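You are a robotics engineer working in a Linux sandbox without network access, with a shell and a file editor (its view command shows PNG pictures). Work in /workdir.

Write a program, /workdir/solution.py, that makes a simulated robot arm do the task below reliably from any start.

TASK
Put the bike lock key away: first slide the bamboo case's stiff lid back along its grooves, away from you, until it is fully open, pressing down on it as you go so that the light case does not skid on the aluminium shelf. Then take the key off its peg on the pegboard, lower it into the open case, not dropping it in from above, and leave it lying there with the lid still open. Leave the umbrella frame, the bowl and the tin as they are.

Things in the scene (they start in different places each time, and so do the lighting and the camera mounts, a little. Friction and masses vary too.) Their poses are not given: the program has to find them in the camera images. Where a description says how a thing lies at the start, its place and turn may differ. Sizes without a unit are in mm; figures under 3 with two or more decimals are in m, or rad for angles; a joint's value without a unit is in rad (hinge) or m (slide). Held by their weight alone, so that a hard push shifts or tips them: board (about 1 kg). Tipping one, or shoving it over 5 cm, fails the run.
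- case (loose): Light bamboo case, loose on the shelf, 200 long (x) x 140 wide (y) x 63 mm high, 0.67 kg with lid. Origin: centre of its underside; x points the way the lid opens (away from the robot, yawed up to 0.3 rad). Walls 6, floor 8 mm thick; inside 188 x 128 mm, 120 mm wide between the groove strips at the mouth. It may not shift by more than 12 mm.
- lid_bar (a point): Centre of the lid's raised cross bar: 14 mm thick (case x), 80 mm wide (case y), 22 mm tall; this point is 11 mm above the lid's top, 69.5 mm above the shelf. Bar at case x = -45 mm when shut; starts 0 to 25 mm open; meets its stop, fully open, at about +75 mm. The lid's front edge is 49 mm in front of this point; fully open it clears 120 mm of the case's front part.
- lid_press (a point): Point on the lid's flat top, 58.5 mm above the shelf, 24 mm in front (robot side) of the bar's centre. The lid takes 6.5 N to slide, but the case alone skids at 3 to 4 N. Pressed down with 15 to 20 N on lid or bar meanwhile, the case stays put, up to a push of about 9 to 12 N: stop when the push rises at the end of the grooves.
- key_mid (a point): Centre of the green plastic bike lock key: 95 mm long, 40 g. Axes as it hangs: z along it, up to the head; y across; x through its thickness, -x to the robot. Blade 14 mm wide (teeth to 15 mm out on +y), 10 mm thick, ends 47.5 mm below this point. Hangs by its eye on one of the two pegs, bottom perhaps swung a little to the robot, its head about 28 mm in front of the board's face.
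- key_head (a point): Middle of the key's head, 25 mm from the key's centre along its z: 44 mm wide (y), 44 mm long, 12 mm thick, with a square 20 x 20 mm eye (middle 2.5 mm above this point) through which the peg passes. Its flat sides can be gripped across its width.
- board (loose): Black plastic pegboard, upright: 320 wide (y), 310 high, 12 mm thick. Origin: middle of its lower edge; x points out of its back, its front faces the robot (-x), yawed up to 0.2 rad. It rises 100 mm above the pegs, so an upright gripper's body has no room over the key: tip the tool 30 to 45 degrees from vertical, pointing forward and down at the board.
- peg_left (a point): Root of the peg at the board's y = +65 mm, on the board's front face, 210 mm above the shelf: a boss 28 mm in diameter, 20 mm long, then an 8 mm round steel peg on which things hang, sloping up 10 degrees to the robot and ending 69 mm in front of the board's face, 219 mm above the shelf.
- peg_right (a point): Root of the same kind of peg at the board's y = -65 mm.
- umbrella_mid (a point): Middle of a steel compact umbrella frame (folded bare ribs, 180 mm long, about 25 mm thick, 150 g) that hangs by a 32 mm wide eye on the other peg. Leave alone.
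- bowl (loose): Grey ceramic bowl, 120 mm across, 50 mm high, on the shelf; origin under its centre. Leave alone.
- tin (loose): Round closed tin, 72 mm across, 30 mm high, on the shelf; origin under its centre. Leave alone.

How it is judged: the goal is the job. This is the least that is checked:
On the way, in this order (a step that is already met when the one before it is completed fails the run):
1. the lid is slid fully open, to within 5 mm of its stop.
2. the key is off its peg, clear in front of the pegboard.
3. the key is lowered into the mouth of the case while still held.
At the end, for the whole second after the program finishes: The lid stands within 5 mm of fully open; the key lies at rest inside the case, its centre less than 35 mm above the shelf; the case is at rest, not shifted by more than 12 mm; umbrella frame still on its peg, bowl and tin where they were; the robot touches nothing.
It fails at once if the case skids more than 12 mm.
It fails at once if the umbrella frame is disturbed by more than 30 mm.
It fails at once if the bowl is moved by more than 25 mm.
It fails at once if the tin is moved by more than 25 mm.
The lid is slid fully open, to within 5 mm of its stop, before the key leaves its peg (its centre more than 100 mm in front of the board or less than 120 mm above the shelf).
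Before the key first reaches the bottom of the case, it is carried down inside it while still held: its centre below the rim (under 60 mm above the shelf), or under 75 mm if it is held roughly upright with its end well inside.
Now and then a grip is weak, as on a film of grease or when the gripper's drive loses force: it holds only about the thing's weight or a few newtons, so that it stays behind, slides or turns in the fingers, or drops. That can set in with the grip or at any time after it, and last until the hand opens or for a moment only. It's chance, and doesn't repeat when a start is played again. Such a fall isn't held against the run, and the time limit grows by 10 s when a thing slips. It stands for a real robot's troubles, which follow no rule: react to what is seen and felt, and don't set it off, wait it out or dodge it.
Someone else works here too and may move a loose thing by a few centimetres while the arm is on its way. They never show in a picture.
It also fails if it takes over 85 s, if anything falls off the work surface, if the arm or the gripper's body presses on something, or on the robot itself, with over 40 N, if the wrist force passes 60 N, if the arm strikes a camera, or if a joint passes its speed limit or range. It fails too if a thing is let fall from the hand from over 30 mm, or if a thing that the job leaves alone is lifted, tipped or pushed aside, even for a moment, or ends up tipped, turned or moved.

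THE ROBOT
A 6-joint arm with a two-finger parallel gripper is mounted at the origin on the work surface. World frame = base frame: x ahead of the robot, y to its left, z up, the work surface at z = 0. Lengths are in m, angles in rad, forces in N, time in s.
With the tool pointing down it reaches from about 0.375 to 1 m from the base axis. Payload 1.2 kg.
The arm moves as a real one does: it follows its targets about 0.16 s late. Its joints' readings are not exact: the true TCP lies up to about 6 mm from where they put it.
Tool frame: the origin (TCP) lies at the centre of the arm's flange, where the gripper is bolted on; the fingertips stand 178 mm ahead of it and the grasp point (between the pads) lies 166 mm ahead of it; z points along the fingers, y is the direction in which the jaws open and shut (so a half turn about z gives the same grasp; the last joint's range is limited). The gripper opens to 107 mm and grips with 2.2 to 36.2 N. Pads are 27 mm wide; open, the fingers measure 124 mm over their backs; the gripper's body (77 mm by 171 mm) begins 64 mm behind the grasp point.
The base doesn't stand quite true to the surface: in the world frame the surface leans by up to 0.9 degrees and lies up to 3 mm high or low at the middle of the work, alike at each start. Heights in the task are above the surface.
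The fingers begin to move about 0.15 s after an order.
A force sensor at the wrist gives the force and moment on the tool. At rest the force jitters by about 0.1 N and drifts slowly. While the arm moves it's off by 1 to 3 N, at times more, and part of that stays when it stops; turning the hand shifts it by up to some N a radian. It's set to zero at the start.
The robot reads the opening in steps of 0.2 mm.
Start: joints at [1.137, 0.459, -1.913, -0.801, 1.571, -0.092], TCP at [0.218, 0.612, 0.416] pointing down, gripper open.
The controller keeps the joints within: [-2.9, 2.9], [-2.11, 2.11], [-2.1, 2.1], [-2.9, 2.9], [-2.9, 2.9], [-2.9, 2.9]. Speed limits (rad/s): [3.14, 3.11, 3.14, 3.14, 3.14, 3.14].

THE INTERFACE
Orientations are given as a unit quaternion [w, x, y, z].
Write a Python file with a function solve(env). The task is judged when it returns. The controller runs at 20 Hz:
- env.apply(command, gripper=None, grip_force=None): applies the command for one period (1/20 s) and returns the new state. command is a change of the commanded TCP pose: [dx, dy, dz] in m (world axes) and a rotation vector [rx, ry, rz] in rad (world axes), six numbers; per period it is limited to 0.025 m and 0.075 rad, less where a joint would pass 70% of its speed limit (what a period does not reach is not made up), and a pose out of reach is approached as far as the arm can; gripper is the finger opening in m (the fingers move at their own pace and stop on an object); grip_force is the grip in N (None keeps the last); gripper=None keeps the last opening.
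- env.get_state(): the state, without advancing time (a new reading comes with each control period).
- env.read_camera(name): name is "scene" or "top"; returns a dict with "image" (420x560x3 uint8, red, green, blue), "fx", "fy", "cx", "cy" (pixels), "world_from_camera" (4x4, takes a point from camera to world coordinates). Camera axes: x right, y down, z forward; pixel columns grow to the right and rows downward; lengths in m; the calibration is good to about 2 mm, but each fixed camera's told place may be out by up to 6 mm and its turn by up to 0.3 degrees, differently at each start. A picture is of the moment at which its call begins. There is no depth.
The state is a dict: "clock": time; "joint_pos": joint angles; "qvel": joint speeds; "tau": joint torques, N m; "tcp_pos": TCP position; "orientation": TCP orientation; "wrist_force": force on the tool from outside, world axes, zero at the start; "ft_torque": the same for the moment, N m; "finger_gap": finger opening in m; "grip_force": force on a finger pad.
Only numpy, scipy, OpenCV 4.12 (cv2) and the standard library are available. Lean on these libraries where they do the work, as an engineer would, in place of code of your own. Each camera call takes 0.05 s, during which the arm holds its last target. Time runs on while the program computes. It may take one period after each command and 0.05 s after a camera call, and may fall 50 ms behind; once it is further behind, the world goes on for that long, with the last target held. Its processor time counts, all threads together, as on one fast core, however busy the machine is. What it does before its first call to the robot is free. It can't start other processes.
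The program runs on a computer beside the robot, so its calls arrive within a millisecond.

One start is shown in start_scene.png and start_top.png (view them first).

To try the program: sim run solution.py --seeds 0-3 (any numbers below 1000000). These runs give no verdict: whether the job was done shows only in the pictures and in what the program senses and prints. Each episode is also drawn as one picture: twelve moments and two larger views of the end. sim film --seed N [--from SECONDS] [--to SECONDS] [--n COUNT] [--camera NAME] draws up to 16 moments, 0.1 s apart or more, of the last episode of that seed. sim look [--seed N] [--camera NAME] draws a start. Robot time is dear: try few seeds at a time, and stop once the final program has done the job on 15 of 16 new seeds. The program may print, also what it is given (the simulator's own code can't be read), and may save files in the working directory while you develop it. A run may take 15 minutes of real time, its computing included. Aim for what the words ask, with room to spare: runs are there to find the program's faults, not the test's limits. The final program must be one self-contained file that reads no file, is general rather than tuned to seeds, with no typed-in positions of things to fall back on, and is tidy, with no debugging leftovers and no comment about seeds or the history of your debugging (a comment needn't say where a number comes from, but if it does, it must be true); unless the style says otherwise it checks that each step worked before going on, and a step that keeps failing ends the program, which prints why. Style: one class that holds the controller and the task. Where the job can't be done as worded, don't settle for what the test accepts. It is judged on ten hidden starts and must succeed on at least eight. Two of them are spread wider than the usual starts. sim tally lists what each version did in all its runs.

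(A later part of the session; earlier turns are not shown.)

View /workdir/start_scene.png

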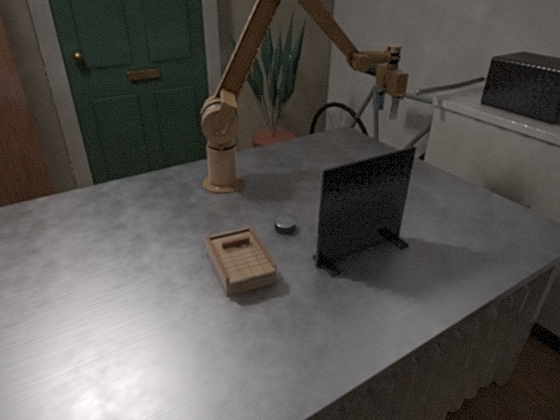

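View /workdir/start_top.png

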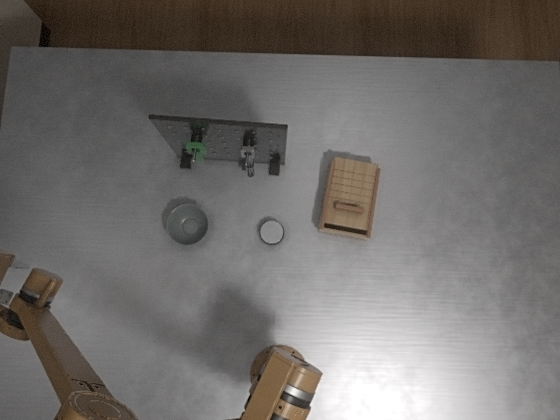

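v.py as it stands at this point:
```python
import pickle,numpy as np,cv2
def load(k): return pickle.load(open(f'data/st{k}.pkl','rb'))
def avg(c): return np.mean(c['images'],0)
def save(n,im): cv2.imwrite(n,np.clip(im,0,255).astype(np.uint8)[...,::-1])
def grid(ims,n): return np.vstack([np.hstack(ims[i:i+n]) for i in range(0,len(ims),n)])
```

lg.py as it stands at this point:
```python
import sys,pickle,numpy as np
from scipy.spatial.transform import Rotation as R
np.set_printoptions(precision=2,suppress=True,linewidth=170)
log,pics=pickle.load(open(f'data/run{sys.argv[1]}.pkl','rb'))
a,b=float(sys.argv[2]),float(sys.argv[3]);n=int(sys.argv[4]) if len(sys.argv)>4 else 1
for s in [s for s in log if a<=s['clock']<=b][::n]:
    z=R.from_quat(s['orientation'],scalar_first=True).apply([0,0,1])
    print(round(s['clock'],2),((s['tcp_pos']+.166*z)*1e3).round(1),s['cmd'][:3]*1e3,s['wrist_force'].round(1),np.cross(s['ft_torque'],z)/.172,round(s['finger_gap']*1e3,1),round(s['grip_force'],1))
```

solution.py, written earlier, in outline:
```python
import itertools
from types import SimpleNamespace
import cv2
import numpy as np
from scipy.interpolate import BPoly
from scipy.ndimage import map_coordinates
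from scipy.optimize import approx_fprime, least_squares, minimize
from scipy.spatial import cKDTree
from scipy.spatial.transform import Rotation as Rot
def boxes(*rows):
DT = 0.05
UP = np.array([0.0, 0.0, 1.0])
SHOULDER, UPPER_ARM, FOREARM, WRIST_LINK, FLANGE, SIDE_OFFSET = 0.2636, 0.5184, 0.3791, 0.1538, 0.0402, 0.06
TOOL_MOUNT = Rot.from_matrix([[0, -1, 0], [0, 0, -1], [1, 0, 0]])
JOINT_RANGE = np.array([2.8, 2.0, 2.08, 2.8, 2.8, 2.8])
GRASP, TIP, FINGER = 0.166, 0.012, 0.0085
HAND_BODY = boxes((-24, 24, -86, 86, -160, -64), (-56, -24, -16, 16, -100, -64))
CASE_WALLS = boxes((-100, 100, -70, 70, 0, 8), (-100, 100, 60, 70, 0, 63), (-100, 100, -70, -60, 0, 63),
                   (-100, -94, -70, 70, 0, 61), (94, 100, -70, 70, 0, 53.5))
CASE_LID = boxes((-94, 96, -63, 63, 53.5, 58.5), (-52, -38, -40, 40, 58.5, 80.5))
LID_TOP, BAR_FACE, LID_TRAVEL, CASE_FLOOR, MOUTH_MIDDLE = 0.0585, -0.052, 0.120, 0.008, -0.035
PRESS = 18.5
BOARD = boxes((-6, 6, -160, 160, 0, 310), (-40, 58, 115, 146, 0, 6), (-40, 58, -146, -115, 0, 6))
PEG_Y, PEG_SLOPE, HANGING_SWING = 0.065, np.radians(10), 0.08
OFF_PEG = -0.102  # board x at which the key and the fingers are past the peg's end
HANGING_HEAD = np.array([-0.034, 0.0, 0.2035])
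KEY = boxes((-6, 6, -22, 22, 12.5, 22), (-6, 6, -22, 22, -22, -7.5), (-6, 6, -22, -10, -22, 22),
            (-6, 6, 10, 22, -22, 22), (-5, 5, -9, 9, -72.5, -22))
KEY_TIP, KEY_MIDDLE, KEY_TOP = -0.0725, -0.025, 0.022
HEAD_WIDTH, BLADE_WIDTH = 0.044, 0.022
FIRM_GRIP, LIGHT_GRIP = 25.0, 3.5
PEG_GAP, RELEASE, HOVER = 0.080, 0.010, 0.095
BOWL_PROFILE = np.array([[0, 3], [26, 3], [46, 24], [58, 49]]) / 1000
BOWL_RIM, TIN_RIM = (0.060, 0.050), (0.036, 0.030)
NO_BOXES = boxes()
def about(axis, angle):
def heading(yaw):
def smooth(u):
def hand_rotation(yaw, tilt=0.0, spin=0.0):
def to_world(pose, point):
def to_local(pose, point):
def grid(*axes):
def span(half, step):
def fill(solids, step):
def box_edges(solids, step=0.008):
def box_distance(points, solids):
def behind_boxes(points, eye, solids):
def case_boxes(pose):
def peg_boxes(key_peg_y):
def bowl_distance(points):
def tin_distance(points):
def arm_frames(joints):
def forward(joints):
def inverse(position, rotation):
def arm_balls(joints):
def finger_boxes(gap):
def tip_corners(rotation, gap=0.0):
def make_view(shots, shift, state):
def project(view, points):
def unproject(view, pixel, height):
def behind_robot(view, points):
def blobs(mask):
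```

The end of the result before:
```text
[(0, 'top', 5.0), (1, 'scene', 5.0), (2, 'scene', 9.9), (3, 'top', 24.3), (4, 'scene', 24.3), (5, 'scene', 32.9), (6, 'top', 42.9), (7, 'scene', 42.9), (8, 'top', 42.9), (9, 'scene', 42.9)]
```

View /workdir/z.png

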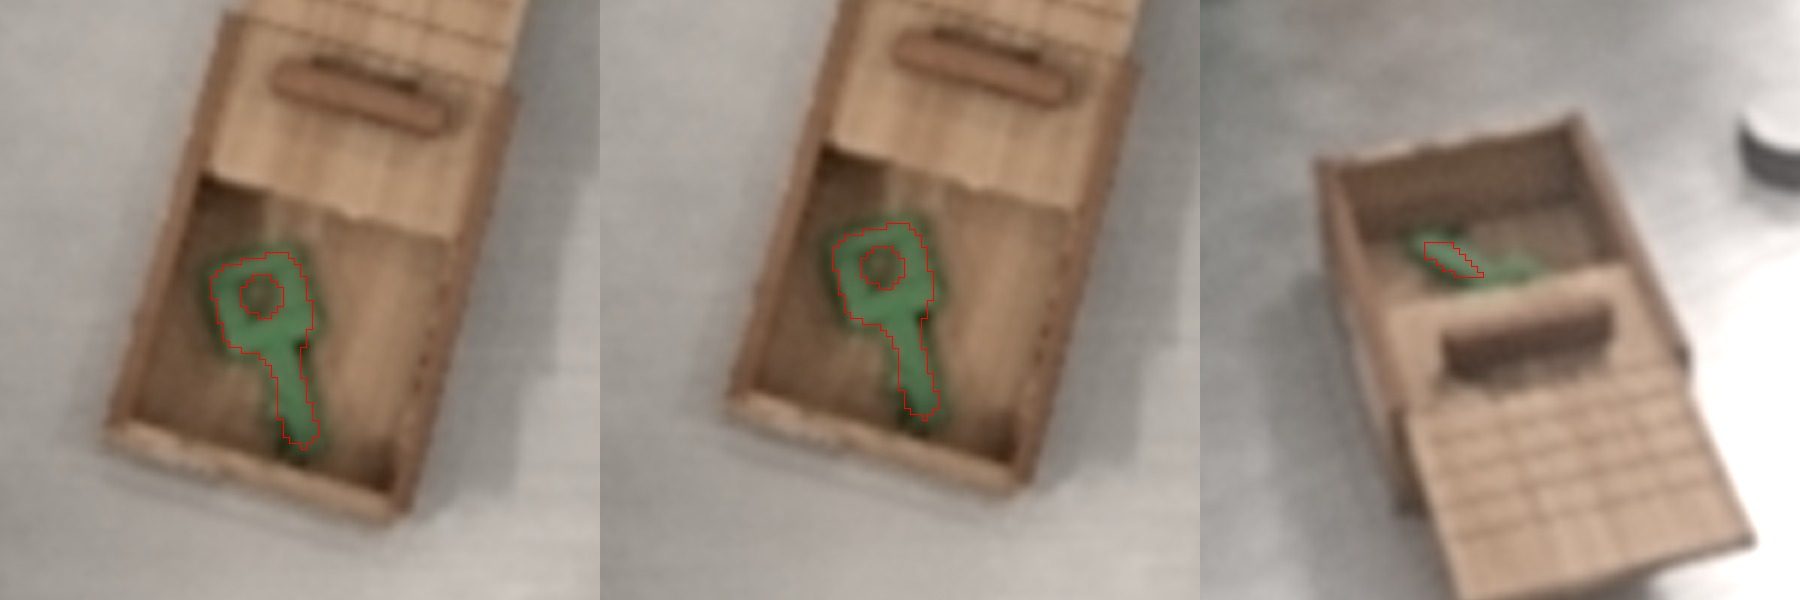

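```bash
cd /workdir; cat > t5.py <<'E'
import sys,pickle,numpy as np,cv2
from solution import *
from v import save,grid as G,load
log,pics=pickle.load(open(f'data/run1.pkl','rb'))
def crop(v,p):
    u=project(v,np.array(p,float));h=33;f=6
    M=np.array([[f,0,-f*(u[0]-h)],[0,f,-f*(u[1]-h)]])
    c=np.log(v.image+8);c-=np.median(c[160:330:4,100:460:4],axis=(0,1));g=c[...,1]-(c[...,0]+c[...,2])/2;g2=c[...,1]-np.maximum(c[...,0],c[...,2])
    w=lambda a,fl=cv2.INTER_NEAREST:cv2.warpAffine(a,M,(396,396),flags=fl)
    col=lambda g:cv2.applyColorMap(np.clip(w(g)*510,0,255).astype(np.uint8),cv2.COLORMAP_JET)[...,::-1]
    return np.vstack([w(v.image*1.5,cv2.INTER_CUBIC),col(g),col(g2)])
sel=lambda n,t:make_view([c for m,s,c in pics if m==n and abs(s['clock']-t)<.1][:3],np.zeros(3),log[0])
o=[crop(sel('scene',32.9),[.43,-.14,.14]),crop(sel('top',42.9),[.43,-.14,.02])]
for k,p in((2,[.47,.21,.2]),(4,[.52,.05,.2]),(6,[.61,.2,.2])):
    d=load(k)['top'];o.append(crop(make_view([dict(d,image=i) for i in d['images'][:3]],np.zeros(3),log[0]),p))
save('z.png',np.hstack(o))
E
python3 t5.py; python3 lg.py 1 35.3 39.5 2
```

View /workdir/z.png

```text
35.3 [ 413.1 -139.5   75. ] [ 0.   0.  -0.9] [-4.9 -5.   0.4] [-0.96 -0.99 -0.  ] 43.9 25.0
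35.4 [ 413.  -139.5   73.1] [ 0.   0.  -0.9] [-3.9 -5.  -0.8] [-0.87 -0.97  0.  ] 43.9 25.0
35.5 [ 413.  -139.5   71.2] [ 0.   0.  -0.9] [-4.  -5.2  0.1] [-0.85 -1.    0.  ] 43.9 25.0
35.6 [ 413.  -139.5   69.4] [ 0.   0.  -0.9] [-4.1 -4.9 -0.4] [-0.9  -0.97  0.  ] 43.9 25.0
35.7 [ 413.  -139.5   67.6] [ 0.   0.  -0.9] [-4.2 -4.9 -0.5] [-0.92 -0.95  0.  ] 43.9 25.0
35.8 [ 413.  -139.5   65.8] [ 0.   0.  -0.9] [-3.8 -4.8 -0.6] [-0.95 -1.03  0.  ] 43.9 25.0
35.9 [ 413.  -139.5   64. ] [ 0.   0.  -0.9] [-4.  -5.1  0.1] [-0.88 -1.05  0.  ] 43.9 25.0
36.0 [ 412.9 -139.3   62.6] [-0.12  0.02  2.77] [-0.8 -4.6  7.3] [ 1.27 -1.25 -0.  ] 43.9 25.0
36.1 [ 412.9 -139.4   62. ] [0. 0. 0.] [-3.3 -5.   0.9] [-0.61 -1.08 -0.  ] 43.9 3.5
36.2 [ 412.9 -139.4   62.1] [0. 0. 0.] [-3.7 -5.2  0.1] [-0.77 -1.1  -0.  ] 43.9 3.5
36.3 [ 412.7 -139.3   62.4] [ 0.07  0.02 -0.02] [-3.7 -4.7 -0.5] [-0.86 -0.98  0.  ] 43.9 3.5
36.4 [ 412.7 -139.3   62.7] [ 0.31  0.1  -0.11] [-3.7 -4.6 -0.7] [-0.82 -0.9   0.  ] 43.9 3.5
36.5 [ 412.7 -139.3   62.9] [ 0.53  0.16 -0.2 ] [-3.8 -4.7 -0.5] [-0.99 -0.95  0.  ] 43.9 3.5
36.6 [ 413.7 -139.2   63.1] [ 0.7   0.22 -0.31] [-3.7 -4.3 -0.5] [-0.87 -0.93  0.  ] 43.9 3.5
36.7 [ 415.2 -138.9   62.9] [ 0.84  0.26 -0.44] [-4.2 -4.8 -0.3] [-0.91 -0.98 -0.  ] 43.9 3.5
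36.8 [ 416.7 -138.4   62. ] [ 0.93  0.29 -0.6 ] [-4.  -4.9  0.1] [-1.2  -1.08 -0.  ] 43.9 3.5
36.9 [ 418.3 -137.8   60.9] [ 0.98  0.3  -0.77] [-3.7 -4.9  0. ] [-1.19 -1.16  0.  ] 43.9 3.5
37.0 [ 420.2 -137.2   59.4] [ 0.99  0.31 -0.95] [-3.4 -5.   0.3] [-1.18 -1.12  0.  ] 43.9 3.5
37.1 [ 422.1 -136.6   57.7] [ 0.97  0.3  -1.14] [-3.8 -5.6  0.5] [-1.28 -1.12  0.  ] 43.9 3.5
37.2 [ 424.1 -136.    55.7] [ 0.92  0.29 -1.32] [-3.8 -6.1  0. ] [-1.2  -1.23  0.  ] 43.9 3.5
37.3 [ 425.9 -135.3   53.3] [ 0.85  0.27 -1.49] [-3.8 -5.5 -0.3] [-1.07 -1.28  0.  ] 43.9 3.5
37.4 [ 427.7 -134.8   50.6] [ 0.77  0.24 -1.64] [-3.4 -5.1  0.3] [-1.01 -1.25  0.  ] 43.9 3.5
37.5 [ 429.4 -134.3   47.5] [ 0.67  0.21 -1.75] [-3.2 -5.8 -0.1] [-0.67 -1.16  0.  ] 43.9 3.5
37.6 [ 430.9 -133.8   44.2] [ 0.57  0.18 -1.81] [-3.9 -4.8 -0.7] [-0.73 -1.    0.  ] 43.9 3.5
37.7 [ 432.2 -133.4   40.6] [ 0.47  0.14 -1.82] [-3.3 -5.2  0.3] [-0.81 -0.98  0.  ] 43.9 3.5
37.8 [ 433.2 -133.1   37. ] [ 0.37  0.11 -1.76] [-4.  -4.4  0.2] [-0.76 -0.86  0.  ] 43.9 3.5
37.9 [ 434.1 -132.8   33.4] [ 0.28  0.09 -1.63] [-4.3 -5.4  1.5] [-0.87 -0.93  0.  ] 43.9 3.5
38.0 [ 434.8 -132.6   30. ] [ 0.2   0.06 -1.42] [-3.3 -4.3 -0. ] [-0.82 -0.96  0.  ] 43.9 3.5
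38.1 [ 435.3 -132.4   26.9] [ 0.14  0.04 -1.14] [-3.3 -5.2  1.1] [-0.85 -0.95  0.  ] 43.9 3.5
38.2 [ 435.7 -132.3   24.3] [ 0.08  0.03 -0.78] [-3.4 -5.2  1. ] [-0.76 -0.97  0.  ] 43.9 3.5
38.3 [ 435.9 -132.2   22.3] [ 0.04  0.01 -0.36] [-3.2 -4.4 -0.3] [-0.69 -0.96  0.  ] 43.9 3.5
38.4 [ 436.1 -132.2   21. ] [0. 0. 0.] [-3.7 -5.2  0.4] [-0.8  -1.02  0.  ] 43.9 3.5
38.5 [ 436.1 -132.2   20.5] [0. 0. 0.] [-3.5 -4.8  0.1] [-0.89 -0.94  0.  ] 43.9 3.5
38.6 [ 436.2 -132.2   20.5] [0. 0. 0.] [-3.9 -4.6  0. ] [-1.12 -0.89  0.  ] 43.9 3.5
38.7 [ 436.2 -132.2   20.5] [0. 0. 0.] [-3.8 -4.8 -0. ] [-1.14 -0.91  0.  ] 43.9 3.5
38.8 [ 436.3 -132.2   20.4] [0. 0. 0.] [-3.6 -4.8 -0.1] [-0.8  -1.06  0.  ] 52.0 0.0
38.9 [ 436.2 -132.2   20.4] [0. 0. 0.] [-3.6 -4.9  0.1] [-0.84 -1.01  0.  ] 53.7 0.0
39.0 [ 436.2 -132.2   20.3] [0. 0. 0.] [-3.9 -4.9 -0.1] [-0.81 -0.97  0.  ] 53.9 0.0
39.1 [ 436.2 -132.2   20.3] [0.   0.   0.47] [-3.7 -4.7  0.1] [-0.83 -1.01  0.  ] 53.9 0.0
39.2 [ 436.2 -132.2   20.3] [0.   0.   1.91] [-3.9 -4.6 -0.4] [-0.87 -0.92  0.  ] 53.9 0.0
39.3 [ 436.1 -132.1   21.9] [0.   0.   2.63] [-4.  -4.8 -0.4] [-0.93 -1.    0.  ] 53.9 0.0
39.4 [ 436.3 -132.2   26.2] [0.   0.   2.63] [-3.9 -5.6  0.3] [-0.86 -1.03  0.  ] 53.9 0.0
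39.5 [ 436.5 -132.3   31.8] [0.   0.   1.91] [-4.8 -4.7 -0.3] [-0.88 -0.98  0.  ] 53.9 0.0
```

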